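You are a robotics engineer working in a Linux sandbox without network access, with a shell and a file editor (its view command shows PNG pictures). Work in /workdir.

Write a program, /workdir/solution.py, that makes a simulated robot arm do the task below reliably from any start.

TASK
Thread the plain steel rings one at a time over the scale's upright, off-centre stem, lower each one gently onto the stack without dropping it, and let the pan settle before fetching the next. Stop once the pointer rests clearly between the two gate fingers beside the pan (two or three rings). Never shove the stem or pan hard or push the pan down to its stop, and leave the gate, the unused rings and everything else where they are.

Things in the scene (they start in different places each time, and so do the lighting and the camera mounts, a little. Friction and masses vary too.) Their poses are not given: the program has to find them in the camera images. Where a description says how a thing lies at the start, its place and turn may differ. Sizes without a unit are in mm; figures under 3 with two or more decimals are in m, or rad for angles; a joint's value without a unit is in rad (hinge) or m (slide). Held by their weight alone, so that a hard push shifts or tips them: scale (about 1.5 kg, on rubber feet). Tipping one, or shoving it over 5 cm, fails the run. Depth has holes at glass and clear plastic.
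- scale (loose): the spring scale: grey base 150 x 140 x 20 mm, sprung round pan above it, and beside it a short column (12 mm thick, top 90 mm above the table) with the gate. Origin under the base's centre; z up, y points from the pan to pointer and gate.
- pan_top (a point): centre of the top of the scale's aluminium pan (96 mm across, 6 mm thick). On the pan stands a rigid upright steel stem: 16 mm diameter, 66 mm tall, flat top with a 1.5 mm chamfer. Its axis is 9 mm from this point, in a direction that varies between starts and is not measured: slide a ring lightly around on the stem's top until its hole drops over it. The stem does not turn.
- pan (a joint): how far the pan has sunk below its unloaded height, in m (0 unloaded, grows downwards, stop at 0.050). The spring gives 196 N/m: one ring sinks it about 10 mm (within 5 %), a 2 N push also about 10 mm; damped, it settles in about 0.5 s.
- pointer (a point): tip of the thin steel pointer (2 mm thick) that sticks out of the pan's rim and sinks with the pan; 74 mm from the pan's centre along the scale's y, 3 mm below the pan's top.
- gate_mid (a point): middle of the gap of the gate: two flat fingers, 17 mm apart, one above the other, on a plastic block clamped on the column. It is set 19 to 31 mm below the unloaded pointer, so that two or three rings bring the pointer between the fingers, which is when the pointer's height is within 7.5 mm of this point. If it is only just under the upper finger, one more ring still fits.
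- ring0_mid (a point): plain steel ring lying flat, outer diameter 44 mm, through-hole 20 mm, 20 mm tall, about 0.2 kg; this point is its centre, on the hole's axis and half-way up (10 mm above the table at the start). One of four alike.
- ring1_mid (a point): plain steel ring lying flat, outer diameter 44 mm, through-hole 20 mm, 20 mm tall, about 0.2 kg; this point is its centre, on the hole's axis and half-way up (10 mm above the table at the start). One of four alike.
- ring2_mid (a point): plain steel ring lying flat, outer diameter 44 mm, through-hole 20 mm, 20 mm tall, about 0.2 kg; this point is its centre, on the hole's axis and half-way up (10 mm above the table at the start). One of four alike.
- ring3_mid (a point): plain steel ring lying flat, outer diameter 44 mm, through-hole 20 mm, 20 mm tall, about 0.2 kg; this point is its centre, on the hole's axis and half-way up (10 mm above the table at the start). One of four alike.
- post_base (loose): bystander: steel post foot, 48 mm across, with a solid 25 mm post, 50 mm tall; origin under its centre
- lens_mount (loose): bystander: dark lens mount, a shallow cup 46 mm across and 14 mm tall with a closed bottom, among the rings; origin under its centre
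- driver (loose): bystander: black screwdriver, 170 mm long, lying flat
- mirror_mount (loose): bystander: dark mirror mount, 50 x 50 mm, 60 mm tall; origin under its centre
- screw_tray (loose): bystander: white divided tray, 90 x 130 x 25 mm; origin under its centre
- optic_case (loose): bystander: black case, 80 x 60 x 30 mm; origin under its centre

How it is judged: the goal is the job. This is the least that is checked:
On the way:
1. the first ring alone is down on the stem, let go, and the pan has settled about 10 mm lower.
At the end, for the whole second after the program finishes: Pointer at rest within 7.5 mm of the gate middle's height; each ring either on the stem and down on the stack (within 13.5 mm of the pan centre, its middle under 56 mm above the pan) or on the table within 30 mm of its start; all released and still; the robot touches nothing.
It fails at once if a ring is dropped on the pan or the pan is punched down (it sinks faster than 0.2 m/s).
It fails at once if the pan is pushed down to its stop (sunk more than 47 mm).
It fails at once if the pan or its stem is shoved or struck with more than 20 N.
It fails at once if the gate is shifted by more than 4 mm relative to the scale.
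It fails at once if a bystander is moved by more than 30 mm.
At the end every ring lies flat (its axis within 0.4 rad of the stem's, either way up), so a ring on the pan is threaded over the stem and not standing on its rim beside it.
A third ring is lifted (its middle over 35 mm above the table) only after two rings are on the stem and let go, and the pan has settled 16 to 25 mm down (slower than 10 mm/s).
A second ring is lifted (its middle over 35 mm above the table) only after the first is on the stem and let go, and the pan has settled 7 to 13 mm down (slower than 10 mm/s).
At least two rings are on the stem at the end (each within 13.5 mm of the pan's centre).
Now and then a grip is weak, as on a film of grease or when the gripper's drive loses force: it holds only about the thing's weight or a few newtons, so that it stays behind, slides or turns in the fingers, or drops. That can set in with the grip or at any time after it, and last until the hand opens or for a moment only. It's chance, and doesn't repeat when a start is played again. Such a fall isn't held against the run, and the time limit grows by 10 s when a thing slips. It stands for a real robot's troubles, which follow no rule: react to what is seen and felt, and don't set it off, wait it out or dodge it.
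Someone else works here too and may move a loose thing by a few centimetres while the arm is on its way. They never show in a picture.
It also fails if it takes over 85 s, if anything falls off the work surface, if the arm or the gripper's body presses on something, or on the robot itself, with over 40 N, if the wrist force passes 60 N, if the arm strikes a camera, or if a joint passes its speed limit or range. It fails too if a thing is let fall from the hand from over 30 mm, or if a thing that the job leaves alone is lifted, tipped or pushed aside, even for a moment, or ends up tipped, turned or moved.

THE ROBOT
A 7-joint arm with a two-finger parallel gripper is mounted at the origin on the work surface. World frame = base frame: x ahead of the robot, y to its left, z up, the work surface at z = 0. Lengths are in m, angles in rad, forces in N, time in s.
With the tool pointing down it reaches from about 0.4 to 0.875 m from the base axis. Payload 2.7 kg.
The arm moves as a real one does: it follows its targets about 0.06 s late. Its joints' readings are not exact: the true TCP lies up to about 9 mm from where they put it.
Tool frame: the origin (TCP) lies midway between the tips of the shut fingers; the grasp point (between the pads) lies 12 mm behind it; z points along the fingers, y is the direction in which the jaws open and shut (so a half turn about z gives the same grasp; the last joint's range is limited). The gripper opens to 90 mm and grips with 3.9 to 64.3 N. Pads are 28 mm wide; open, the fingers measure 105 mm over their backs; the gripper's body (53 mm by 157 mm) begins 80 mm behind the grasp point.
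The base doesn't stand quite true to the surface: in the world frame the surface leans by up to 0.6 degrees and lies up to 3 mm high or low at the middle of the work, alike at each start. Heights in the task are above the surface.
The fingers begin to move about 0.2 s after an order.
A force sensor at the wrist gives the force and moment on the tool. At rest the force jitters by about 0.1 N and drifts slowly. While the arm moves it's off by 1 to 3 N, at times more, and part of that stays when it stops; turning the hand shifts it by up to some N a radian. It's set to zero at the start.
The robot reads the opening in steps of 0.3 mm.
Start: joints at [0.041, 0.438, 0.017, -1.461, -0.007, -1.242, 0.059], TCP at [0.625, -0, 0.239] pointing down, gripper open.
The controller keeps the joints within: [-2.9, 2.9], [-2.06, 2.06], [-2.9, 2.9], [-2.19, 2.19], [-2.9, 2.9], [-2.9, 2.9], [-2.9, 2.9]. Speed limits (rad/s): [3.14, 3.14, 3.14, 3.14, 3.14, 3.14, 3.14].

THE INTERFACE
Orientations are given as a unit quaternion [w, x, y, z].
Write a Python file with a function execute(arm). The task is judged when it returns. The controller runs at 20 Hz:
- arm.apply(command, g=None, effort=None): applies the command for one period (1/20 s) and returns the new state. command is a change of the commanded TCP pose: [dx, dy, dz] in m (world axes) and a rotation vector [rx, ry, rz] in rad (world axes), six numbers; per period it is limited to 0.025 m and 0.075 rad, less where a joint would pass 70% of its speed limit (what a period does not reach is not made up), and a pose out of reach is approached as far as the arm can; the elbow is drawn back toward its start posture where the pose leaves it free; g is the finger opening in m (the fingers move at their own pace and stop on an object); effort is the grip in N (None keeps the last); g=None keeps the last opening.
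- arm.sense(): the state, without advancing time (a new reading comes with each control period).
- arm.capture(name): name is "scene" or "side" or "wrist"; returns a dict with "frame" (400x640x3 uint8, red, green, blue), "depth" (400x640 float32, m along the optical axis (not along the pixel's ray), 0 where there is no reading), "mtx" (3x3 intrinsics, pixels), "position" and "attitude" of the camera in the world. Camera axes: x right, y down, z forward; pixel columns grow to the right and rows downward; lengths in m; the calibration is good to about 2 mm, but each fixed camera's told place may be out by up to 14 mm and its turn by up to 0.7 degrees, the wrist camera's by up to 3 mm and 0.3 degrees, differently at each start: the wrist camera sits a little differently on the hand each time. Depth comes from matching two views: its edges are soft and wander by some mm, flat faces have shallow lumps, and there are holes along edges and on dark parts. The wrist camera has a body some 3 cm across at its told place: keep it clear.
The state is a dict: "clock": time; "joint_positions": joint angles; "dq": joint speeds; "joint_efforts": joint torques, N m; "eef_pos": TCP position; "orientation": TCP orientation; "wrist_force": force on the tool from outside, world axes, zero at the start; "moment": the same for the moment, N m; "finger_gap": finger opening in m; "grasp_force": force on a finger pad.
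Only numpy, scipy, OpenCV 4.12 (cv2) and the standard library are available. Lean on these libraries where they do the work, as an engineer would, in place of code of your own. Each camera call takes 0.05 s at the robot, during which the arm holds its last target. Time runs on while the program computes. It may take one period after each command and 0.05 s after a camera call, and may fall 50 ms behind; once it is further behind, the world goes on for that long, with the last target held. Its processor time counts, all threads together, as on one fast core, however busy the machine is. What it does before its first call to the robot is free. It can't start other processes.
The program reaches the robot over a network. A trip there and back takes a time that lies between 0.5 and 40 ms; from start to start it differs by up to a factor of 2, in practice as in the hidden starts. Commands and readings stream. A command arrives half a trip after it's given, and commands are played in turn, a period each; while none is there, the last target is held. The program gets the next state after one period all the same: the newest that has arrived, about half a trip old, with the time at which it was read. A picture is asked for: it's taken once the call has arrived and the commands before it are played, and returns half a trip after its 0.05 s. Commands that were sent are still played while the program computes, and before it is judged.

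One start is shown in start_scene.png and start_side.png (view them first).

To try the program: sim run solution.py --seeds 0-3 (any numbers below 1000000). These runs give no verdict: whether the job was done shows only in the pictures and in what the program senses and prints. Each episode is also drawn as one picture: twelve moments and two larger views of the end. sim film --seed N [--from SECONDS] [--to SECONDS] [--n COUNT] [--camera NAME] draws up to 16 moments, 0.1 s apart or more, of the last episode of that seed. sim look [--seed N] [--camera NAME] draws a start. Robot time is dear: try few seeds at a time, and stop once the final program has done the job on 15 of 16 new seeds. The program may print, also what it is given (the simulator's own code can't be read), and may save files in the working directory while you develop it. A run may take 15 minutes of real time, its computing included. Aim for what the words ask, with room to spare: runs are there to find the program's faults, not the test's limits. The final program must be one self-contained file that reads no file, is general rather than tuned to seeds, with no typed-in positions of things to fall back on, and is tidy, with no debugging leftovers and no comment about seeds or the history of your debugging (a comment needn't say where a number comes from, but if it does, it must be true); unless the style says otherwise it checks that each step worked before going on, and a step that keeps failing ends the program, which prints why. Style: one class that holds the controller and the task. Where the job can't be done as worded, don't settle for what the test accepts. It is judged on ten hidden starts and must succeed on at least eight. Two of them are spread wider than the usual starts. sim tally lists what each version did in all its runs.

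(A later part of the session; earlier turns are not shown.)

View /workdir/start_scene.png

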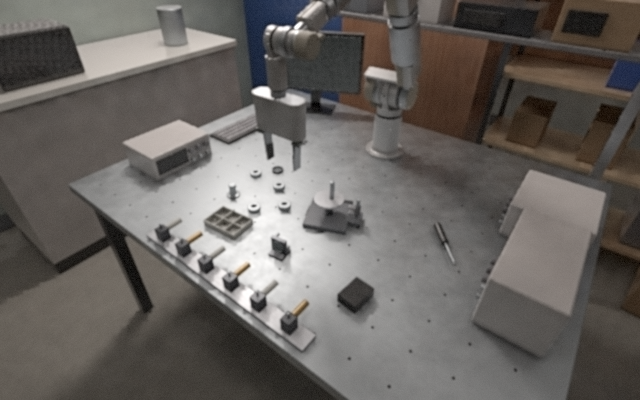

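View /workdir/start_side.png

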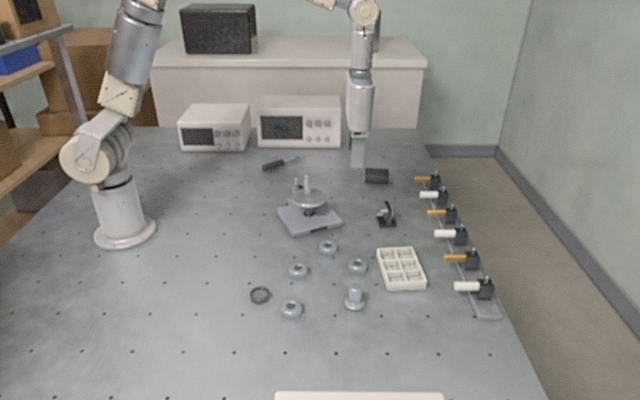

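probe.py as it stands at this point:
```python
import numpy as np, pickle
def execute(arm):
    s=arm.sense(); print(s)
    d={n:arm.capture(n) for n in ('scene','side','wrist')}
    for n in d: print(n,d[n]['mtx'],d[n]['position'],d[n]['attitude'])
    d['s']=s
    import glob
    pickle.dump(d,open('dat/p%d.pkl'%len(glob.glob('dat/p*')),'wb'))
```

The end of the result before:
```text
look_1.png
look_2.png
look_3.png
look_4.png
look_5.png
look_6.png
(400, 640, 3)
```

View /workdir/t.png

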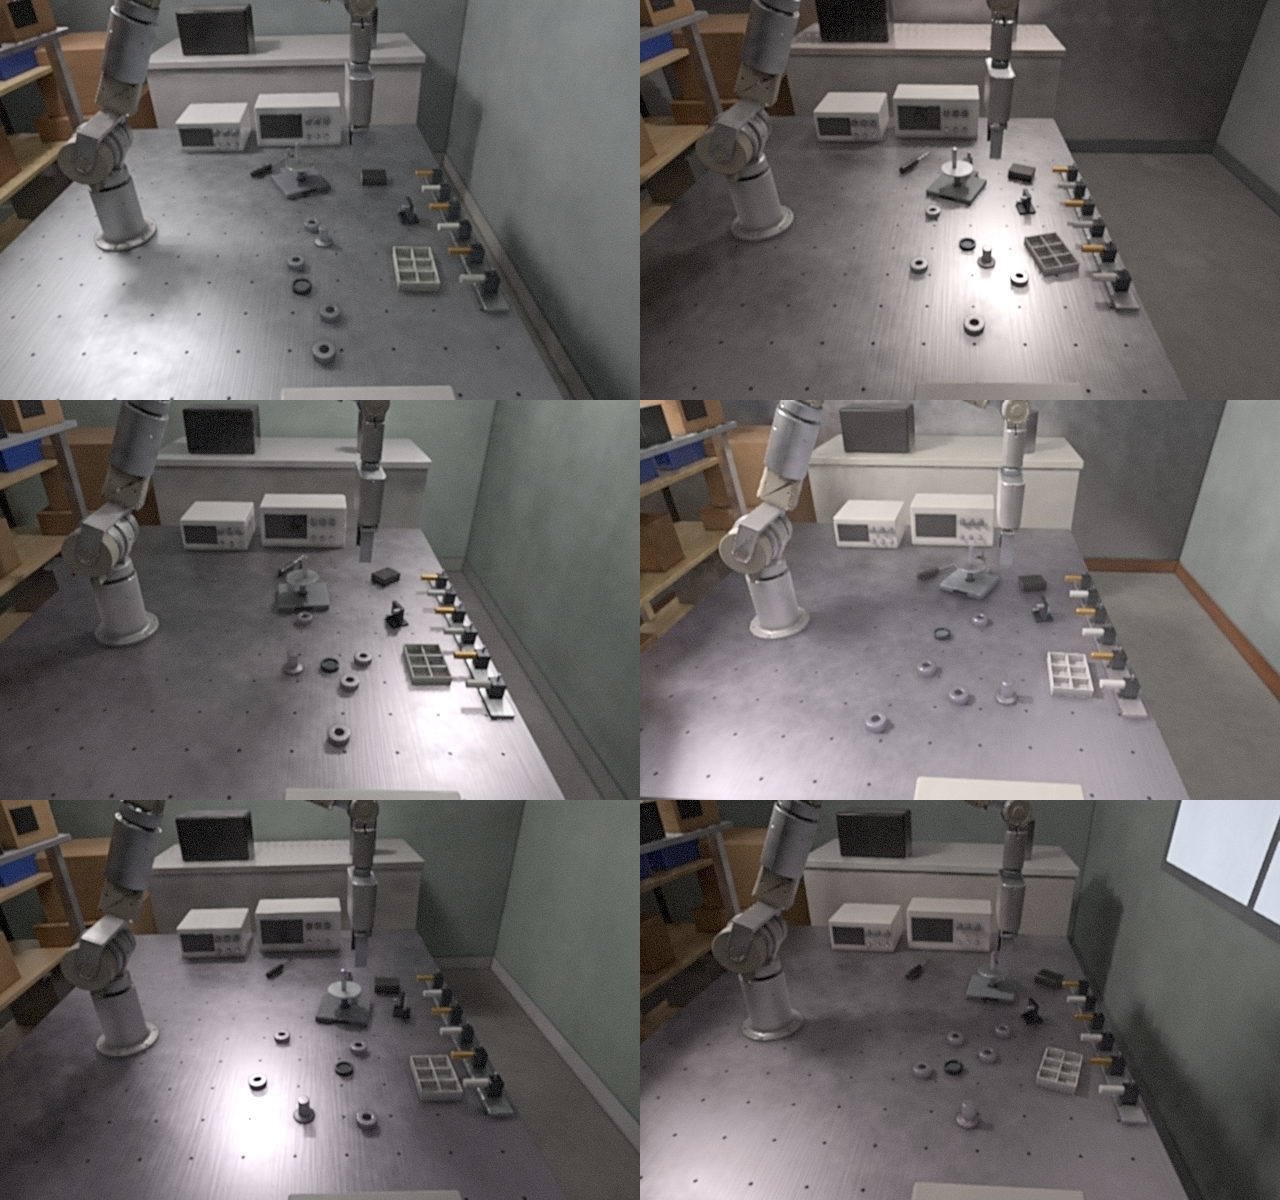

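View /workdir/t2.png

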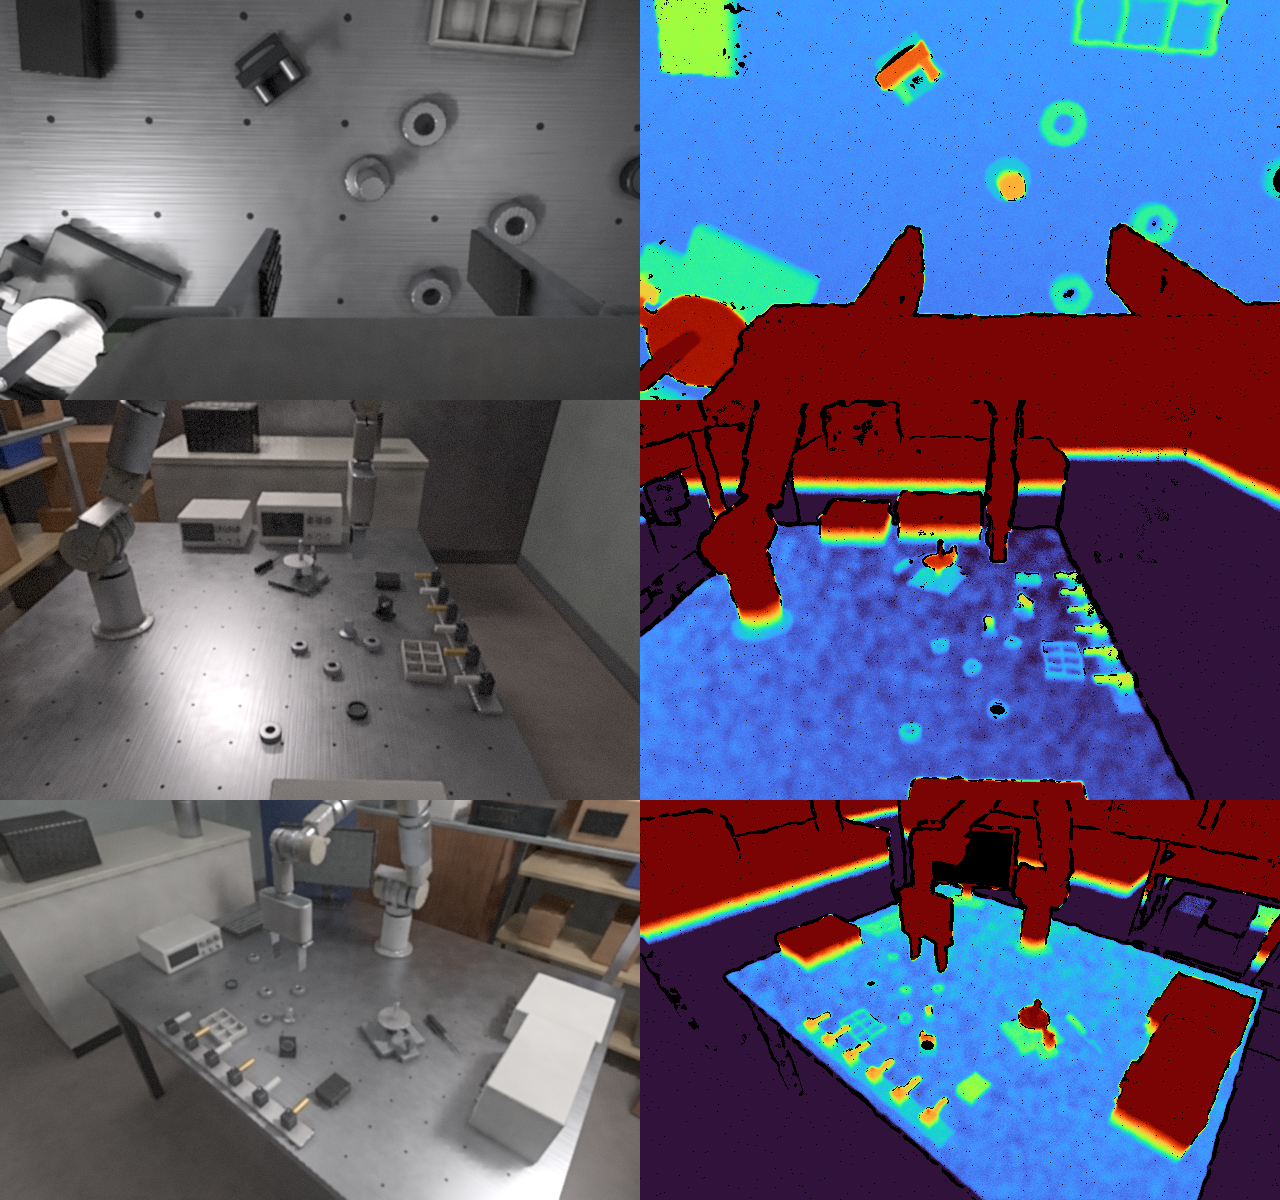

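```bash
cd /workdir; cat > u.py <<'E'
import numpy as np, cv2, pickle
from scipy.spatial.transform import Rotation as R
def rot(q): return R.from_quat(np.roll(q,-1))
def cloud(c):
    K=c['mtx'];v,u=np.mgrid[:400,:640];z=c['depth']
    P=np.stack([(u-K[0,2])/K[0,0]*z,(v-K[1,2])/K[1,1]*z,z],-1)@rot(c['attitude']).as_matrix().T+c['position']
    P[z==0]=np.nan
    return P
def show(c,lo=-.015,hi=.16):
    P=cloud(c)
    h=cv2.applyColorMap(np.clip(np.nan_to_num(P[...,2]-lo)/(hi-lo)*255,0,255).astype('u1'),cv2.COLORMAP_TURBO);h[c['depth']==0]=0
    return np.hstack([c['frame'][...,::-1],h])
E
cat u.py > probe.py; cat >> probe.py <<'E'
def execute(arm):
    s=arm.sense(); st={'p':s['eef_pos'].copy(),'r':rot(s['orientation'])}
    def go(p,r,T=1.5):
        n=int(T*20);p0=st['p'];rv=(r*st['r'].inv()).as_rotvec();l=0
        for i in range(1,n+1):
            t=i/n;a=t*t*(3-2*t);arm.apply(np.r_[(p-p0)*(a-l),rv*(a-l)]);l=a
        st['p']=np.array(p);st['r']=r
        for i in range(8): s=arm.apply(np.zeros(6))
        print(p,s['eef_pos']-p,(rot(s['orientation'])*r.inv()).as_rotvec(),s['wrist_force'],s['joint_positions'])
    out=[]
    for n in ('side','scene'): c=arm.capture(n);c['s']=arm.sense();out.append(c)
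    P=cloud(out[0]).reshape(-1,3);m=(P[:,2]>.06)&(P[:,2]<.1)&(P[:,0]>.3)&(P[:,0]<.7)&(abs(P[:,1])<.45)
    c=np.median(P[m],0);print(c)
    D=R.from_rotvec([np.pi,0,0])
    for p,r in [((c[0]-.03,c[1],.24),D),((c[0]-.04,c[1],.17),D),((c[0],c[1],.17),D),((c[0]+.04,c[1]+.05,.17),R.from_rotvec([0,.5,0])*D),((c[0]-.13,c[1]+.05,.11),R.from_rotvec([0,-.7,0])*D)]:
        go(np.array(p),r);k=arm.capture('wrist');k['s']=arm.sense();out.append(k)
    import glob
    pickle.dump(out,open('dat/q%d.pkl'%len(glob.glob('dat/q*')),'wb'))
E
sim run probe.py --seeds 0; python3 -c "
from u import *
o=pickle.load(open('dat/q0.pkl','rb'))
cv2.imwrite('t.png',np.vstack([show(c) for c in o[3:]]))"
```

View /workdir/t.png

```text
seed 0: ran (11.27 s)
  peaks (forces smoothed over 0.04 s; joint_speed as a share of its limit): {'wrist_N': 6.03, 'joint_speed': 0.71}
  printed:
    [0.46619265 0.27432665 0.06958024]
    [0.43619265 0.27432665 0.24      ] [-6.87274306e-04  7.96807661e-05  1.52014217e-03] [-0.00062173 -0.00279413  0.00194326] [ 0.09598453  0.26248118 -0.31150357] [ 0.56483563  0.21963731  0.07478745 -1.75918627 -0.02010139 -1.16156032
      0.64385645]
    [0.42619265 0.27432665 0.17      ] [-0.00030604 -0.00058722  0.00032369] [-0.00086443 -0.00066428 -0.00052333] [-0.08549202  0.31873379 -0.01009564] [ 6.36377172e-01  2.85436270e-01  6.22769187e-04 -1.85981839e+00
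     -1.50732727e-03 -9.96318975e-01  6.38317133e-01]
    [0.46619265 0.27432665 0.17      ] [ 0.00101876 -0.00134083  0.00095988] [-6.35502065e-05 -1.74562208e-03 -2.57719792e-03] [-0.03064701  0.16342746 -0.2164718 ] [ 0.61036651  0.34934277 -0.02570987 -1.76868264  0.00911605 -1.02227427
      0.58404446]
    [0.50619265 0.32432665 0.17      ] [0.00049331 0.0011241  0.00038509] [ 0.00235982  0.00046782 -0.00115552] [ 0.04651664  0.32967866 -0.26041402] [ 0.41400901  0.72294128  0.1479482  -1.22120888  0.15713734 -1.6344005
      0.52283906]
    [0.33619265 0.32432665 0.11      ] [ 0.01361384  0.0023309  -0.00188041] [-0.0085398   0.13147864 -0.00141355] [-0.19028029  0.13504865  0.20101947] [ 1.94910219  0.64977258 -0.97006043 -2.18276516  0.01335969 -0.30804618
      1.14082876]
seed 0 drawn, picture: /workdir/pics/film_2_0.png
1 run
```

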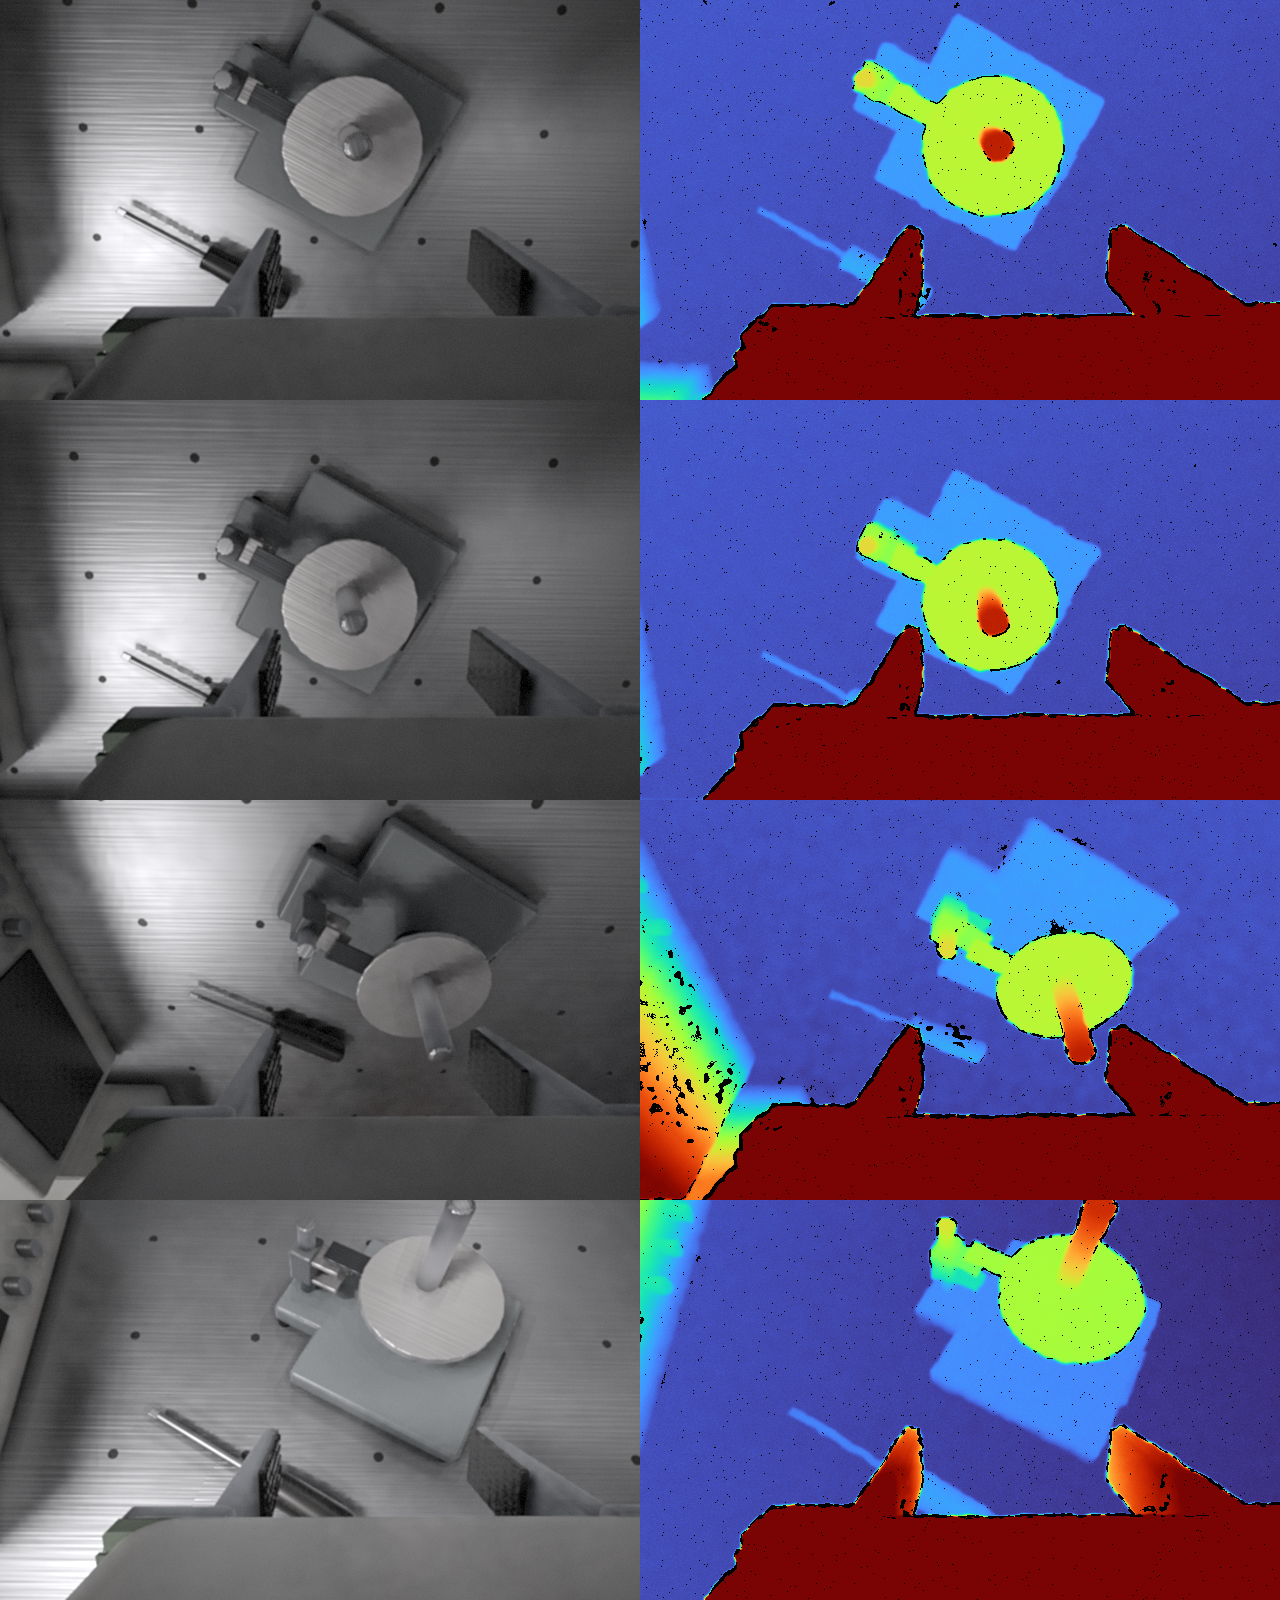

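```bash
cd /workdir; cat > a.py <<'E'
from u import *
o=pickle.load(open('dat/q0.pkl','rb'))
r=[]
for c,(x,y) in zip(o[3:],[(250,90),(250,150),(325,130),(325,70)]):
    s=show(c,.02,.1); a=s[y-50:y+50,x-60:x+60];b=s[y-50:y+50,640+x-60:640+x+60]
    a=cv2.convertScaleAbs(a,alpha=1.6)
    r.append(np.vstack([cv2.resize(a,None,fx=4,fy=4,interpolation=cv2.INTER_CUBIC),cv2.resize(b,None,fx=4,fy=4,interpolation=0)]))
cv2.imwrite('t.png',np.hstack(r))
for c in o[2:]:
    s=c['s'];Rt=rot(s['orientation'])
    print(Rt.inv().apply(c['position']-s['eef_pos']),(Rt.inv()*rot(c['attitude'])).as_rotvec())
    P=cloud(c).reshape(-1,3);d=np.hypot(P[:,0]-.47,P[:,1]-.28)
    m=(d<.07)&(abs(P[:,2]-.08)<.01);z=np.median(P[m,2]);m=(d<.03)&(abs(P[:,2]-z-.066)<.003)
    print('  pan',z,'stem',P[m].mean(0),m.sum())
E
python3 a.py
```

View /workdir/t.png

```text
[ 0.06681946 -0.02277943 -0.17974956] [-0.18088564 -0.18045769  1.56237284]
  pan 0.07862239562592027 stem [0.47326446 0.27951314 0.14435723] 273
[ 0.06695649 -0.02231457 -0.17991844] [-0.18074496 -0.17983641  1.56294411]
  pan 0.07873947921550273 stem [0.47317178 0.27878769 0.14469013] 582
[ 0.06682392 -0.02247755 -0.17979877] [-0.18100226 -0.17985016  1.56253704]
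  pan 0.07874886640012588 stem [0.47394059 0.27926467 0.14457221] 532
[ 0.0668869  -0.02219701 -0.17981223] [-0.18113546 -0.17934578  1.56302816]
  pan 0.0788516925182492 stem [0.4748071  0.27916722 0.14450235] 321
[ 0.06657077 -0.02250948 -0.17971294] [-0.18149513 -0.17998809  1.56202628]
  pan 0.07379398656422673 stem [0.46703438 0.28024082 0.13925694] 460
```

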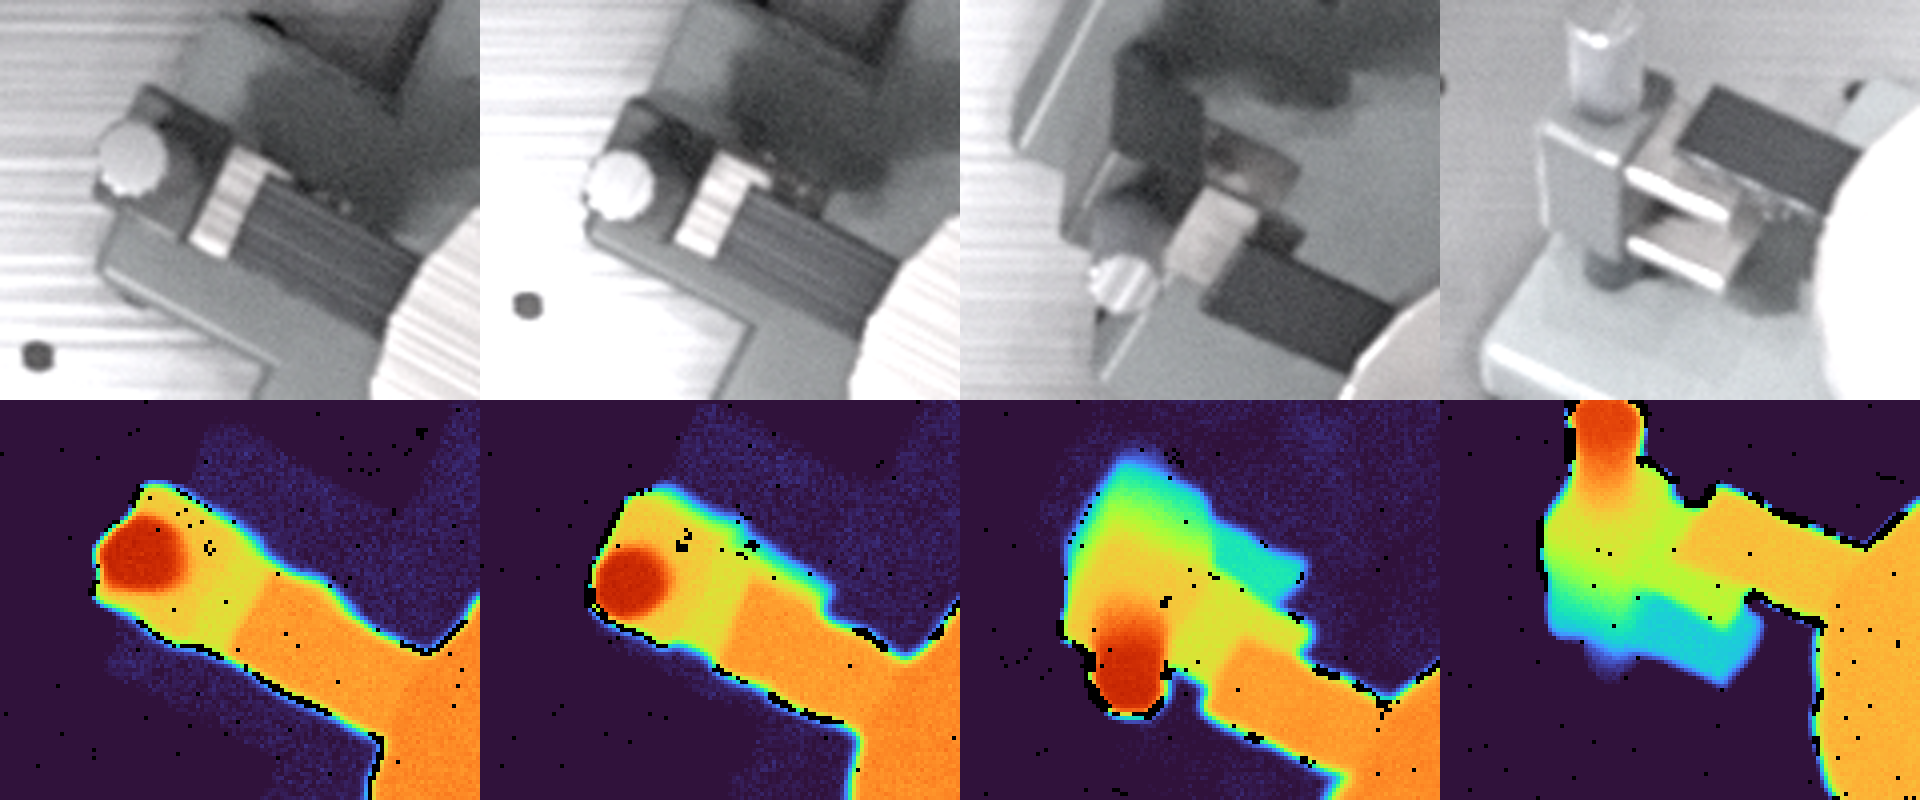

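```bash
cd /workdir; cat > a.py <<'E'
from u import *
np.set_printoptions(precision=1,suppress=True,linewidth=250)
o=pickle.load(open('dat/q0.pkl','rb'))
ims=[]
for c in o[3:]:
    P=cloud(c).reshape(-1,3);d=np.hypot(P[:,0]-.47,P[:,1]-.28)
    m=(d<.07)&(abs(P[:,2]-.08)<.01);z=np.median(P[m,2]);m=(d<.07)&(abs(P[:,2]-z)<.002)
    ce=P[m,:2].mean(0)
    for i in range(10):
        q=P[m,:2];q=q[np.linalg.norm(q-ce,axis=1)<.050];ce=(np.percentile(q,.3,axis=0)+np.percentile(q,99.7,axis=0))/2
    d=np.linalg.norm(P[:,:2]-ce,axis=1)
    col=P[(d>.07)&(d<.12)&(abs(P[:,2]-z-.014)<.003)].mean(0);y=col[:2]-ce;print('col',np.linalg.norm(y),col[2]-z,'table',np.nanmedian(P[(d<.15)&(P[:,2]<.01),2])-z);y/=np.linalg.norm(y);x=np.array([y[1],-y[0]])
    Q=np.c_[(P[:,:2]-ce)@x,(P[:,:2]-ce)@y,P[:,2]-z]*1000
    print(np.array([np.median(Q[(abs(Q[:,0])<5)&(abs(Q[:,1]-k)<1)&(Q[:,2]<30),2]) for k in range(40,106,2)]))
    im=np.zeros((500,900,3),'u1')
    for q in Q[(abs(Q[:,0])<14)&(Q[:,1]>30)&(Q[:,1]<120)]: cv2.circle(im,(int((q[1]-30)*8),int((18-q[2])*8)),1,(255,255,255) if abs(q[0])<7 else (0,150,255))
    for k in range(-40,20,10): cv2.line(im,(0,(18-k)*8),(900,(18-k)*8),(0,100,0));cv2.putText(im,str(k),(0,(18-k)*8),0,.5,(0,255,0))
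    for k in range(40,120,10): cv2.line(im,((k-30)*8,0),((k-30)*8,500),(0,100,0));cv2.putText(im,str(k),((k-30)*8,12),0,.5,(0,255,0))
    ims.append(im)
cv2.imwrite('t.png',np.vstack([np.hstack(ims[:2]),np.hstack(ims[2:])]))
E
python3 a.py
```

View /workdir/t.png

```text
col 0.09289908414576949 0.012638033998648615 table -0.07867008028112776
[  0.2   0.6   0.4   0.5  -0.6  -1.5  -1.4  -1.5  -1.5  -1.6  -1.5  -1.3  -1.4  -1.5  -1.2  -1.4  -1.5  -1.5  -1.8  -6.7 -10.2 -10.4 -10.3  -8.4  -4.6   9.2  12.3  12.6  12.7  11.5   5.7  -0.1  -8.6]
col 0.09170128528493493 0.012603942590664524 table -0.0783959728587211
[  0.3   0.5   0.6   0.3  -1.3  -1.7  -2.   -1.9  -1.8  -1.8  -2.   -1.8  -1.8  -1.6  -1.5  -1.3  -1.4  -1.2  -2.9  -8.4 -10.6 -10.6  -9.9  -7.9  -4.2  10.4  12.3  12.4  12.2   6.3  -5.4  -8.6 -14.7]
col 0.09162272129371254 0.012172290849937345 table -0.07828767440886542
[ -1.2  -0.7  -0.4  -1.2  -2.3  -3.5  -3.8  -2.7  -2.4  -5.   -2.3  -3.1 -17.1 -10.4 -18.8 -19.6 -23.4 -11.2 -11.1 -12.6 -12.1 -11.6 -10.4  -7.8  -2.9   9.5  11.9  11.9   6.8   0.4 -42.8 -21.4 -57.9]
col 0.08193415183477265 0.012942612572473255 table -0.07832703249627768
[  0.6   0.6   0.7   0.3 -11.2 -18.4  -7.   -7.6  -5.3  -7.5  -8.3 -56.9  -6.7 -12.3 -18.8 -11.7 -19.4 -13.1 -23.4 -30.6 -31.2 -31.2 -30.4 -23.1 -19.8 -13.2 -10.2 -11.6 -16.7 -21.7 -23.3 -39.1 -56. ]
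```

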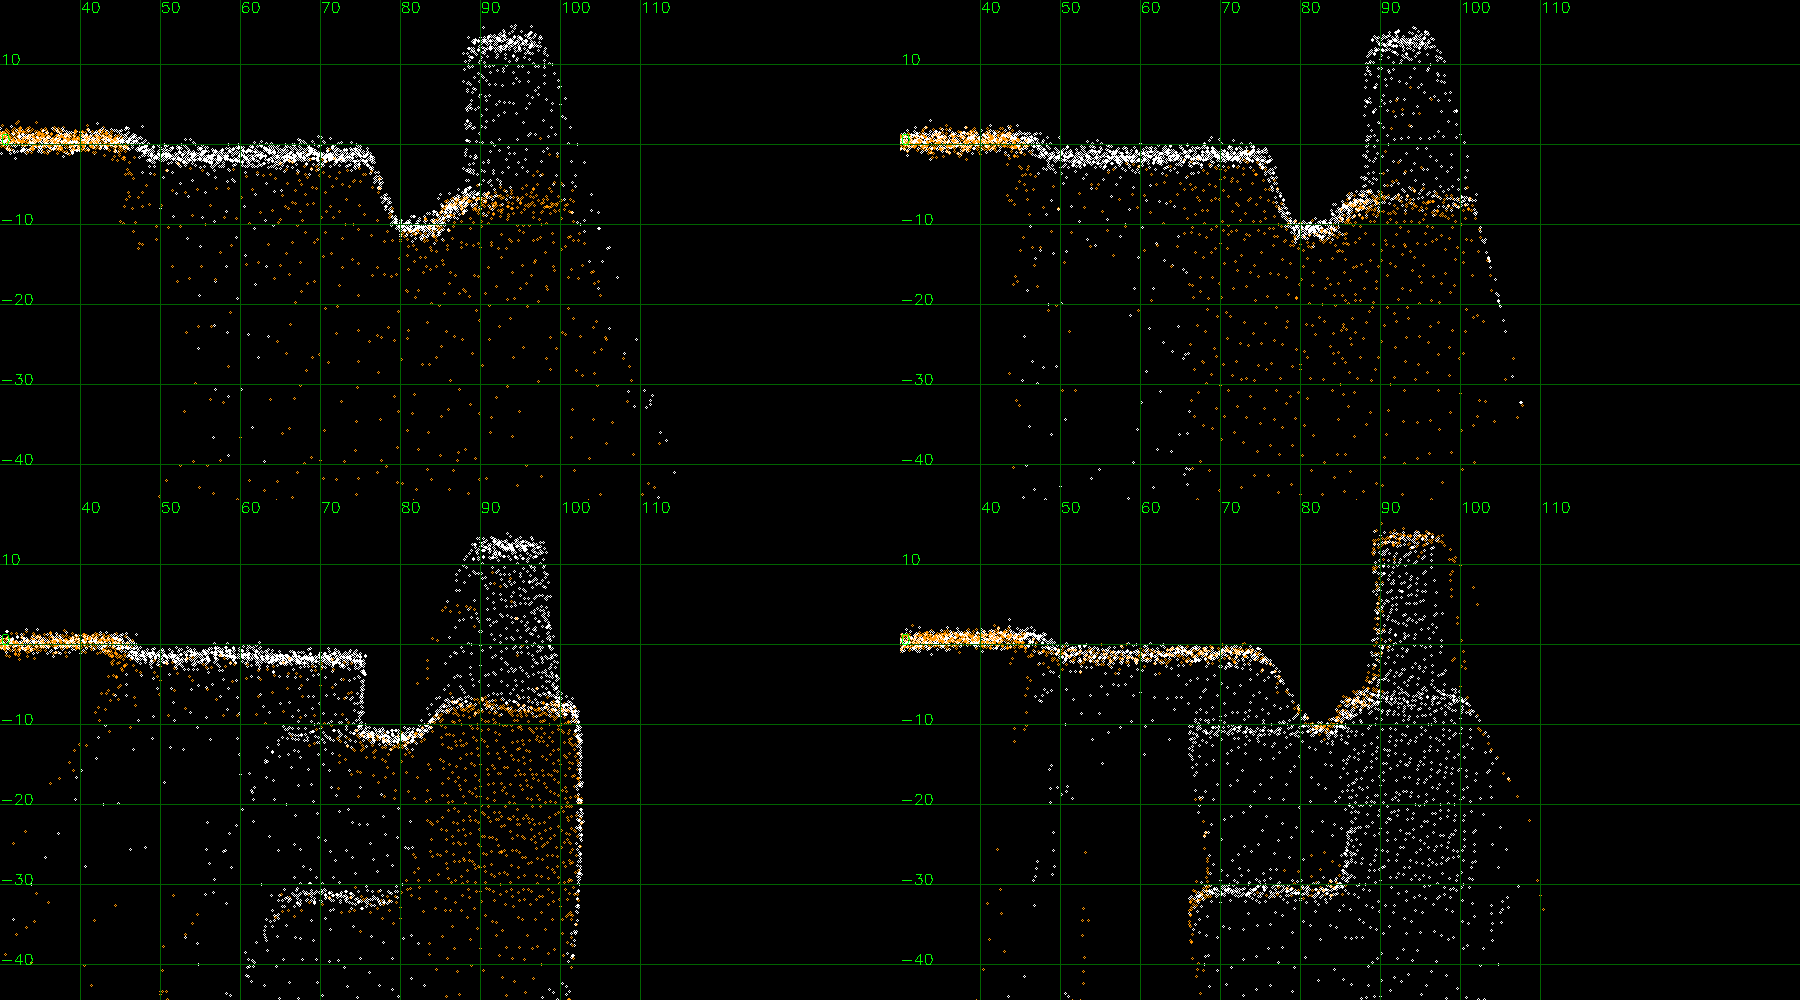

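```bash
cd /workdir; cat > solution.py <<'E'
"""Thread steel rings over a spring scale's stem until its pointer rests in the gate.

Everything is measured with the wrist camera. Heights are taken above the table plane
fitted in the same picture, and the held ring and the stem are measured in the same
picture too, so that the errors of the arm and of the camera mount cancel.
"""
from types import SimpleNamespace

import cv2
import numpy as np
from scipy import ndimage, optimize, signal
from scipy.spatial.transform import Rotation

PERIOD = 0.05
UP = np.array([0.0, 0.0, 1.0])
DOWNWARD = Rotation.from_rotvec([np.pi, 0.0, 0.0])

# Shapes of the things, in m.
RING_COUNT, RING_RADIUS, HOLE_RADIUS, RING_HEIGHT = 4, 0.022, 0.010, 0.020
PAN_RADIUS, PAN_HEIGHT, SINK_PER_RING = 0.048, 0.078, 0.010
STEM_RADIUS, STEM_HEIGHT, STEM_OFFSET = 0.008, 0.066, 0.009
COLUMN_RADIUS, COLUMN_HEIGHT, COLUMN_OFFSET = 0.006, 0.090, 0.092
BASE_HEIGHT = 0.020
POINTER_BELOW_PAN = 0.003
GATE_BELOW_FINGER = 0.0115      # from the upper finger's top face to the gate's middle
GATE_TOLERANCE = 0.0075

# Handling, in m, m/s and N.
WIDE_GAP, APPROACH_GAP, RELEASE_GAP = 0.090, 0.068, 0.062
GRIP_FORCE = 40.0
GRIP_DEPTH = 0.016              # finger tips below the ring's top face
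SURVEY_HEIGHT, TRAVEL_HEIGHT, HOVER_HEIGHT = 0.29, 0.175, 0.13
FAST, SLOW, GENTLE = 0.35, 0.06, 0.025
TURN_RATE = 1.2                 # rad/s
CONTACT_FORCE = 8.0
REACH = (0.36, 0.87)
ATTEMPTS = 5


class RingStacker:
    """Controller and task. A step that fails for good raises RuntimeError."""

    def __init__(self, arm):
        self.arm = arm
        self.state = arm.sense()
        self.goal = np.array(self.state["eef_pos"], float)      # where the TCP is meant to be
        self.attitude = self.rotation(self.state["orientation"])
        self.spare = []             # top centres of the rings not touched so far
        self.scale = None           # latest measurement of the scale
        self.empty_height = None    # of the unloaded pan
        self.gate_heights = []
        self.stacked = 0

    # ------------------------------------------------------------------ motion

    @staticmethod
    def rotation(quaternion):
        return Rotation.from_quat(np.roll(quaternion, -1))

    @staticmethod
    def pointing_down(yaw):
        return Rotation.from_rotvec(yaw * UP) * DOWNWARD

    def say(self, text):
        print(f"[{self.state['clock']:5.1f} s] {text}")

    def wait(self, seconds, gap=None):
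        for _ in range(round(seconds / PERIOD)):
            self.state = self.arm.apply(np.zeros(6), gap, GRIP_FORCE)

    def mean_reading(self, key, periods=3):
        readings = []
        for _ in range(periods):
            self.wait(PERIOD)
            readings.append(self.state[key])
        return np.mean(readings, axis=0)

    def step_to(self, position, attitude, gap=None):
        turn = (attitude * self.attitude.inv()).as_rotvec()
        self.state = self.arm.apply(np.r_[position - self.goal, turn], gap, GRIP_FORCE)
        self.goal, self.attitude = position, attitude

    def move(self, *points, attitude=None, speed=FAST, gap=None, stop=None):
        """Go smoothly through the points, turning on the longest horizontal leg.

        Returns False if stop() came true on the way.
        """
        start = self.attitude
        turn = np.zeros(3) if attitude is None else (attitude * start.inv()).as_rotvec()
        knots = np.array([self.goal, *points])
        legs = np.diff(knots, axis=0)
        durations = np.maximum(np.linalg.norm(legs, axis=1) / speed, 1e-3)
        turning = np.argmax(np.linalg.norm(legs[:, :2], axis=1))
        durations[turning] = max(durations[turning], np.linalg.norm(turn) / TURN_RATE)
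        knots = np.c_[knots, np.arange(len(knots)) > turning]
        times = np.r_[0.0, np.cumsum(durations)]
        window = signal.windows.hann(13 if np.max(speed) > 0.15 else 6)[1:-1]
        ticks = PERIOD * np.arange(2 - len(window), np.ceil(times[-1] / PERIOD) + len(window))
        path = np.transpose([np.convolve(np.interp(ticks, times, axis), window / window.sum(), "valid")
                             for axis in knots.T])
        for sample in path:
            self.step_to(sample[:3], Rotation.from_rotvec(sample[3] * turn) * start, gap)
            if stop is not None and stop():
                return False
        return True

    def trim(self):
        """Take out what the arm has fallen short of its goal."""
        self.wait(0.1)
        for _ in range(3):
            error = self.goal - self.mean_reading("eef_pos")
            if np.linalg.norm(error) < 0.0005:
                break
            self.state = self.arm.apply(np.r_[np.clip(error, -0.01, 0.01), np.zeros(3)])
            self.wait(0.1)

    def move_guarded(self, *points, speed):
        """Move, but back off upward and return False if the hand meets something."""
        rest = self.mean_reading("wrist_force", 2)
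        free = self.move(*points, speed=speed,
                         stop=lambda: np.linalg.norm(self.state["wrist_force"] - rest) > CONTACT_FORCE)
        if not free:
            self.step_to(self.goal + 0.008 * UP, self.attitude)
        return free

    def travel(self, point, attitude=None, gap=None):
        """Move the empty hand, first rising clear of whatever it is among."""
        rise = max(0.0, min(point[2], TRAVEL_HEIGHT) - self.goal[2])
        self.move(self.goal + rise * UP, point, attitude=attitude, gap=gap)
        self.wait(0.15)

    def holding(self):
        return abs(self.state["finger_gap"] - 2 * RING_RADIUS) < 0.004

    # ------------------------------------------------------------------ vision

    def look(self):
        """Take a wrist picture, with each pixel's world point and height above the table."""
        shot = self.arm.capture("wrist")
        self.state = self.arm.sense()
        lens, origin = np.asarray(shot["mtx"]), np.asarray(shot["position"])
        axes = self.rotation(shot["attitude"]).as_matrix()
        depth = np.where(shot["depth"] > 0, shot["depth"], np.nan).astype(np.float32)
        rows, columns = np.indices(depth.shape, dtype=np.float32)
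        points = cv2.transform(cv2.merge([columns * depth, rows * depth, depth]),
                               np.c_[axes @ np.linalg.inv(lens), origin])
        sample = points[::6, ::6].reshape(-1, 3)
        sample = sample[np.abs(sample[:, 2]) < 0.03]
        if len(sample) < 100:
            raise RuntimeError("the wrist camera does not see the table")
        design = np.c_[sample[:, :2], np.ones(len(sample))]
        table = np.array([0.0, 0.0, np.percentile(sample[:, 2], 35)])
        for band in (0.008, 0.004, 0.002):
            near = np.abs(design @ table - sample[:, 2]) < band
            table = np.linalg.lstsq(design[near], sample[near, 2], rcond=None)[0]
        height = cv2.transform(points, np.array([[-table[0], -table[1], 1.0, -table[2]]]))
        return SimpleNamespace(points=points, height=height, table=table, origin=origin,
                               projection=lens @ axes.T, frame=shot["frame"])

    @staticmethod
    def lift(view, xy, level):
        """The world point at xy that lies level above the table."""
        return np.r_[xy[:2], view.table @ np.r_[xy[:2], 1.0] + level]

    def rectify(self, view, image, centre, level, span, cell):
        """Resample an image onto a square grid in the plane that lies level above the table."""
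        half = round(span / cell)
        corner = np.asarray(centre[:2]) - half * cell
        basis = np.c_[cell * np.array([1, 0, view.table[0]]), cell * np.array([0, 1, view.table[1]]),
                      self.lift(view, corner, level) - view.origin]
        grid = cv2.warpPerspective(image, view.projection @ basis, (2 * half + 1,) * 2,
                                   flags=cv2.INTER_NEAREST | cv2.WARP_INVERSE_MAP, borderValue=np.nan)
        return grid, corner

    @staticmethod
    def share(mask, inner, outer, cell):
        """For each cell, the share of the annulus around it that the mask covers."""
        offsets = cell * np.arange(-round(outer / cell), round(outer / cell) + 1)
        radius = np.hypot(*np.meshgrid(offsets, offsets))
        kernel = ((radius >= inner) & (radius <= outer)).astype(np.float32)
        return cv2.filter2D(mask.astype(np.float32), -1, kernel / kernel.sum(),
                            borderType=cv2.BORDER_CONSTANT)

    def find_round(self, view, centre, span, level, inner, outer, band=0.004, hollow=False):
        """Centres of free-standing round faces, flat between two radii at a level; best first."""
        cell = 0.002 if outer > 0.01 else 0.001
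        grid, corner = self.rectify(view, view.height, centre, level, span + outer + 0.01, cell)
        on, below = np.abs(grid - level) < band, grid < level - band
        score = np.minimum(self.share(on, inner + 0.002, outer - 0.002, cell),
                           self.share(below, outer + 0.004, outer + 0.008, cell))
        if hollow:
            score[self.share(grid > level - band, 0.0, inner / 2, cell) > 0.5] = 0.0
        labels, count = ndimage.label(score > 0.62)
        peaks = []
        for label, box in enumerate(ndimage.find_objects(labels), 1):
            weight = (score[box] - 0.62) * (labels[box] == label)
            row, column = ndimage.center_of_mass(weight)
            xy = corner + cell * np.array([box[1].start + column, box[0].start + row])
            peaks.append((weight.max(), self.lift(view, xy, level)))
        return [point for _, point in sorted(peaks, key=lambda peak: -peak[0])]

    def face_height(self, view, centre, level, inner, outer, band=0.006):
        """Height of the face seen between two radii around a centre near a level, or NaN."""
        grid, _ = self.rectify(view, view.height, centre, level, outer, 0.001)
        radius = 0.001 * np.hypot(*(np.indices(grid.shape) - len(grid) // 2))
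        heights = grid[(radius >= inner) & (radius <= outer) & (np.abs(grid - level) < band)]
        return float(np.median(heights)) if len(heights) > 15 else np.nan

    def fit_outline(self, view, centre, level, radius):
        """Refine a round face's centre from where the depth falls away around it."""
        cell, drop = 0.00025, 0.003
        grid, corner = self.rectify(view, view.height, centre, level, radius + 0.008, cell)
        face = (np.abs(grid - level) < drop).astype(np.uint8)
        face = cv2.morphologyEx(face, cv2.MORPH_CLOSE, np.ones((7, 7), np.uint8))
        hidden = cv2.dilate((grid > level + 2 * drop).astype(np.uint8), np.ones((25, 25), np.uint8))
        border = cv2.morphologyEx(face, cv2.MORPH_GRADIENT, np.ones((3, 3), np.uint8)) > hidden
        edge = corner + cell * np.argwhere(border)[:, ::-1]
        edge = edge[np.abs(np.linalg.norm(edge - centre[:2], axis=1) - radius) < 0.005]
        if len(edge) < 50:
            return self.lift(view, centre, level)
        fit = optimize.least_squares(lambda c: np.linalg.norm(edge - c[:2], axis=1) - c[2],
                                     np.r_[centre[:2], radius], loss="soft_l1", f_scale=0.0005, x_scale=0.001)
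        return self.lift(view, fit.x, level)

    def find_rings(self, view, centre, span, support=0.0):
        """Top centres of the rings that lie flat on a support of the given height."""
        rings = []
        for ring in self.find_round(view, centre, span, support + RING_HEIGHT,
                                    HOLE_RADIUS, RING_RADIUS, hollow=True):
            level = self.face_height(view, ring, support + RING_HEIGHT, 0.013, 0.019)
            if abs(level - support - RING_HEIGHT) < 0.0035:
                rings.append(self.fit_outline(view, ring, level, RING_RADIUS))
        return rings

    def find_scale(self, view, centre, span):
        """The pan's centre and height and the centre of the stem's top, or None."""
        for load in sorted(range(4), key=lambda count: abs(count - self.stacked)):
            guess = PAN_HEIGHT - load * SINK_PER_RING
            for pan in self.find_round(view, centre, span, guess, 0.032, PAN_RADIUS, band=0.007):
                level = self.face_height(view, pan, guess, 0.034, 0.044, band=0.01)
                pan = self.fit_outline(view, pan, level, PAN_RADIUS)
                for stem in self.find_round(view, pan, 2 * STEM_OFFSET, level + STEM_HEIGHT, -1.0, STEM_RADIUS):
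                    stem = self.fit_outline(view, stem, level + STEM_HEIGHT, STEM_RADIUS)
                    return SimpleNamespace(pan=pan, height=level, stem=stem)
        return None

    def find_gate(self, view, scale):
        """Height of the gate's middle, from the strip of its upper finger beyond the pointer."""
        for column in self.find_round(view, scale.pan, COLUMN_OFFSET + 0.01, COLUMN_HEIGHT, -1.0, COLUMN_RADIUS):
            outward = (column - scale.pan)[:2]
            distance = np.linalg.norm(outward)
            if abs(distance - COLUMN_OFFSET) > 0.006:
                continue
            outward /= distance
            raised = (view.height > 0.045) & (view.height < PAN_HEIGHT - 0.005)
            offsets = view.points[raised][:, :2] - scale.pan[:2]
            strip = ((np.abs(offsets @ outward - 0.0795) < 0.002)
                     & (np.abs(offsets @ [outward[1], -outward[0]]) < 0.005))
            if strip.sum() >= 15:
                return float(np.median(view.height[raised][strip])) - GATE_BELOW_FINGER
        return None

    def find_held_ring(self, view):
        """Top centre and axis of the ring between the fingers, or None."""
        tcp = self.state["eef_pos"]
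        points = view.points[np.abs(view.points[..., 2] - tcp[2] - 0.012) < 0.022]
        local = self.attitude.inv().apply(points - tcp)
        radius = np.hypot(local[:, 0], local[:, 1])
        top = points[(np.abs(local[:, 1]) < 0.015) & (radius > 0.012) & (radius < 0.020)] - tcp
        if len(top) < 150:
            return None
        plane = optimize.least_squares(lambda p: top[:, :2] @ p[:2] + p[2] - top[:, 2],
                                       [0.0, 0.0, np.median(top[:, 2])], loss="cauchy", f_scale=0.0005,
                                       x_scale=[1.0, 1.0, 0.02]).x
        level = tcp[2] + plane[2] - self.lift(view, tcp, 0.0)[2]
        centre = self.fit_outline(view, tcp, level, RING_RADIUS)
        centre = self.fit_outline(view, centre, level, RING_RADIUS)
        axis = np.r_[-plane[:2], 1.0]
        return SimpleNamespace(top=centre, axis=axis / np.linalg.norm(axis), depth=plane[2])

    # ------------------------------------------------------------------ task

    def viewpoint(self, point, height, attitude):
        """TCP position at a height from which the camera looks nearly straight down on a point."""
        return np.r_[point[:2] - attitude.apply([0.055, -0.012, 0.0])[:2], height]

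    def sweep(self):
        """Yield pictures from above that together cover the arm's reach in front of it."""
        for bearing, radius in ((-0.35, 0.58), (0.35, 0.54), (0.0, 0.48), (-0.7, 0.52),
                                (-0.35, 0.70), (0.35, 0.68), (0.7, 0.52)):
            self.travel(np.array([radius * np.cos(bearing), radius * np.sin(bearing), SURVEY_HEIGHT]),
                        self.pointing_down(bearing / 2), WIDE_GAP)
            yield self.look()

    def survey(self):
        """Find the scale and the rings."""
        for view in self.sweep():
            for ring in self.find_rings(view, view.origin, 0.42):
                if all(np.linalg.norm(ring - known) > 0.04 for known in self.spare):
                    self.spare.append(ring)
            self.scale = self.find_scale(view, view.origin, 0.35) or self.scale
            if self.scale and len(self.spare) >= RING_COUNT:
                break
        if self.scale is None or len(self.spare) < 2:
            raise RuntimeError("cannot find the scale and at least two rings")
        self.say(f"found the scale and {len(self.spare)} rings")

    def read_scale(self):
        """Look down on the scale until the pan is still; return the number of rings on the stem."""
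        previous = None
        for _ in range(3 * ATTEMPTS):
            place = self.viewpoint(self.scale.stem, TRAVEL_HEIGHT, self.attitude)
            if np.linalg.norm(place - self.goal) > 0.015:
                self.travel(place, gap=WIDE_GAP)
            view = self.look()
            scale = self.find_scale(view, self.scale.pan, 0.12)
            if scale:
                self.scale = scale
                gate = self.find_gate(view, scale)
                if gate is not None:
                    self.gate_heights.append(gate)
                if previous and abs(scale.height - previous.height) < 0.0007 and self.gate_heights:
                    stack = self.face_height(view, scale.stem, scale.height + 0.03, 0.013, 0.018, band=0.034)
                    return round((stack - scale.height) / RING_HEIGHT)
            previous = scale
            self.wait(0.15)
        raise RuntimeError("cannot get a steady reading of the pan and the gate")

    def choose_ring(self):
        """Take the spare ring that is nearest to the scale and comfortably within reach."""
        def cost(ring):
            radius = np.linalg.norm(ring[:2])
            return np.linalg.norm((ring - self.scale.pan)[:2]) + 10 * max(0.0, 0.44 - radius, radius - 0.80)

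        if not self.spare:
            raise RuntimeError("no ring is left to add")
        self.spare.sort(key=cost)
        return self.spare.pop(0)

    def choose_grasp(self, view, ring):
        """The hand's attitude that keeps fingers and body clear of the ring's neighbours."""
        hand = cv2.dilate((view.points[..., 2] > self.goal[2] - 0.01).astype(np.uint8), np.ones((13, 13), np.uint8))
        tcp = ring - GRIP_DEPTH * UP
        points = view.points[(hand == 0) & (view.points[..., 2] > tcp[2] + 0.002)][::2] - tcp
        radius = np.linalg.norm(points[:, :2], axis=1)
        points = np.r_[points[(radius > RING_RADIUS + 0.008) & (radius < 0.12)], [self.scale.stem - tcp] * 5]
        bearing = np.arctan2(ring[1], ring[0])
        options = []
        for yaw in bearing / 2 + np.radians(np.arange(-90, 91, 7.5)):
            x, y, _ = np.abs(self.pointing_down(yaw).inv().apply(points)).T
            fingers = np.hypot(np.maximum(x - 0.014, 0), np.maximum(y - APPROACH_GAP / 2 - 0.008, 0))
            body = np.linalg.norm(np.maximum([x - 0.035, y - 0.087, 0.092 - points[:, 2]], 0), axis=0)
            clearance = np.sort(np.minimum(fingers, body))[4]
            options.append((min(clearance, 0.02) - 0.002 * abs(yaw), clearance, yaw))
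        _, clearance, yaw = max(options)
        return self.pointing_down(yaw) if clearance > 0.001 else None

    def pick(self, ring):
        """Grasp the ring last seen at the given place."""
        attitude = self.pointing_down(0.0)
        self.travel(self.viewpoint(ring, TRAVEL_HEIGHT, attitude), attitude, APPROACH_GAP)
        view = self.look()
        ring = min(self.find_rings(view, ring, 0.1), key=lambda r: np.linalg.norm(r - ring))
        attitude = self.choose_grasp(view, ring)
        self.move(ring + 0.09 * UP, ring + 0.02 * UP, attitude=attitude)
        self.trim()
        view = self.look()
        near = self.find_rings(view, ring, 0.03)
        print("near", [(n - ring).round(4) for n in near])
        self.move_guarded(ring + 0.006 * UP, ring - GRIP_DEPTH * UP, speed=SLOW)
        self.wait(0.9, 0.0)
        return ring

    def place(self):
        lift = self.goal + 0.11 * UP
        self.move(lift, self.viewpoint(self.scale.stem, self.scale.stem[2] + 0.025, self.attitude))
        self.trim()
        rel = []
        for _ in range(4):
            view = self.look()
            self.scale = self.find_scale(view, self.scale.pan, 0.1)
            ring = self.find_held_ring(view)
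            rel.append(self.scale.stem - ring.top)
            print((self.scale.stem * 1000).round(1), (self.scale.pan * 1000).round(1), ((ring.top - self.goal) * 1000).round(1), ring.axis.round(3))
        entry = self.goal + np.mean(rel, axis=0) + RING_HEIGHT * UP
        self.move(entry + 0.012 * UP, entry + 0.005 * UP, speed=0.12)
        self.trim()
        self.look()
        for d in (0.01, 0.02):
            print(self.move_guarded(entry - d * UP, speed=GENTLE))
            self.wait(0.2)
            view = self.look()
            print("sunk", self.scale.height - self.face_height(view, self.scale.pan, self.scale.height - 0.008, 0.034, 0.044, 0.015), self.state["wrist_force"])
        touch = entry - (STEM_HEIGHT - self.stacked * RING_HEIGHT) * UP
        print(self.move_guarded(touch + 0.004 * UP, touch - SINK_PER_RING * UP, speed=np.array([SLOW, GENTLE])))
        self.wait(0.2)
        self.look()
        self.wait(0.6, RELEASE_GAP)
        self.move(np.r_[self.goal[:2], TRAVEL_HEIGHT])

    def run(self):
        self.survey()
        print(self.read_scale(), self.scale, self.gate_heights)
        for _ in range(3):
            self.pick(self.choose_ring())
            self.place()
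            self.stacked = self.read_scale()
            self.say(f"{self.stacked} {self.scale.height} {np.round(self.gate_heights, 4)}")


def execute(arm):
    cv2.setNumThreads(1)
    RingStacker(arm).run()
E
cat > rec.txt <<'E'

_execute = execute
def execute(arm):
    import pickle, time, traceback
    class Rec:
        def __init__(s): s.log=[]; s.shots=[]
        def sense(s): return arm.sense()
        def apply(s,c,g=None,effort=None):
            r=arm.apply(c,g,effort); s.log.append((np.array(c),g,r)); return r
        def capture(s,n):
            c=arm.capture(n); c=dict(c); c['s']=arm.sense(); s.shots.append(c); return c
    r=Rec()
    try: _execute(r)
    except Exception: print(traceback.format_exc())
    finally:
        name='dat/r%d.pkl'%(r.shots[0]['mtx'][0,2]*1000%100000); print(name)
        pickle.dump((r.log,r.shots),open(name,'wb'))
E
cat > go.sh <<'E'
cat solution.py rec.txt > dev.py; sim run dev.py --seeds $1
E
cat > off.py <<'E'
from u import *
import solution as S, time
np.set_printoptions(precision=4,suppress=True,linewidth=200)
class Fake:
    def __init__(s,c): s.c=c
    def sense(s): return s.c['s']
    def capture(s,n): return s.c
def mk(c):
    r=S.RingStacker(Fake(c)); return r,r.look()
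E
python3 -c "
from off import *
d=pickle.load(open('dat/p0.pkl','rb'));c=d['wrist'];c['s']=d['s']
for c in [c]+pickle.load(open('dat/q0.pkl','rb'))[2:]:
  t=time.time();r,v=mk(c);t1=time.time();print(r.find_rings(v,v.origin,.42));t2=time.time();s=r.find_scale(v,v.origin,.35);print(s,s and r.find_gate(v,s),t1-t,t2-t1,time.time()-t2)
"
```

```text
[array([ 0.675 , -0.0753,  0.0236]), array([ 0.4906, -0.0945,  0.0213]), array([ 0.5709, -0.1756,  0.0223])]
None None 0.015168428421020508 0.03231620788574219 0.058580875396728516
[]
namespace(pan=array([0.4646, 0.2774, 0.0787]), height=0.07874985039234161, stem=array([0.4733, 0.2795, 0.1448])) 0.057010264158248905 0.008637666702270508 0.019816875457763672 0.03231406211853027
[]
namespace(pan=array([0.465 , 0.2763, 0.0788]), height=0.07874447852373123, stem=array([0.4732, 0.2788, 0.1449])) 0.056601495504379276 0.0028867721557617188 0.01743626594543457 0.0297548770904541
[]
namespace(pan=array([0.465 , 0.2768, 0.0788]), height=0.0787343829870224, stem=array([0.474 , 0.2793, 0.1449])) 0.056322962999343876 0.005591392517089844 0.01762700080871582 0.030493497848510742
[]
namespace(pan=array([0.4661, 0.2768, 0.0789]), height=0.07872425019741058, stem=array([0.4749, 0.2797, 0.145 ])) 0.055179522395133976 0.002287626266479492 0.017867088317871094 0.0290679931640625
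[]
namespace(pan=array([0.4603, 0.2783, 0.0738]), height=0.07871431857347488, stem=array([0.4665, 0.2805, 0.1399])) 0.043435220628976826 0.002747774124145508 0.018504858016967773 0.03154253959655762
```

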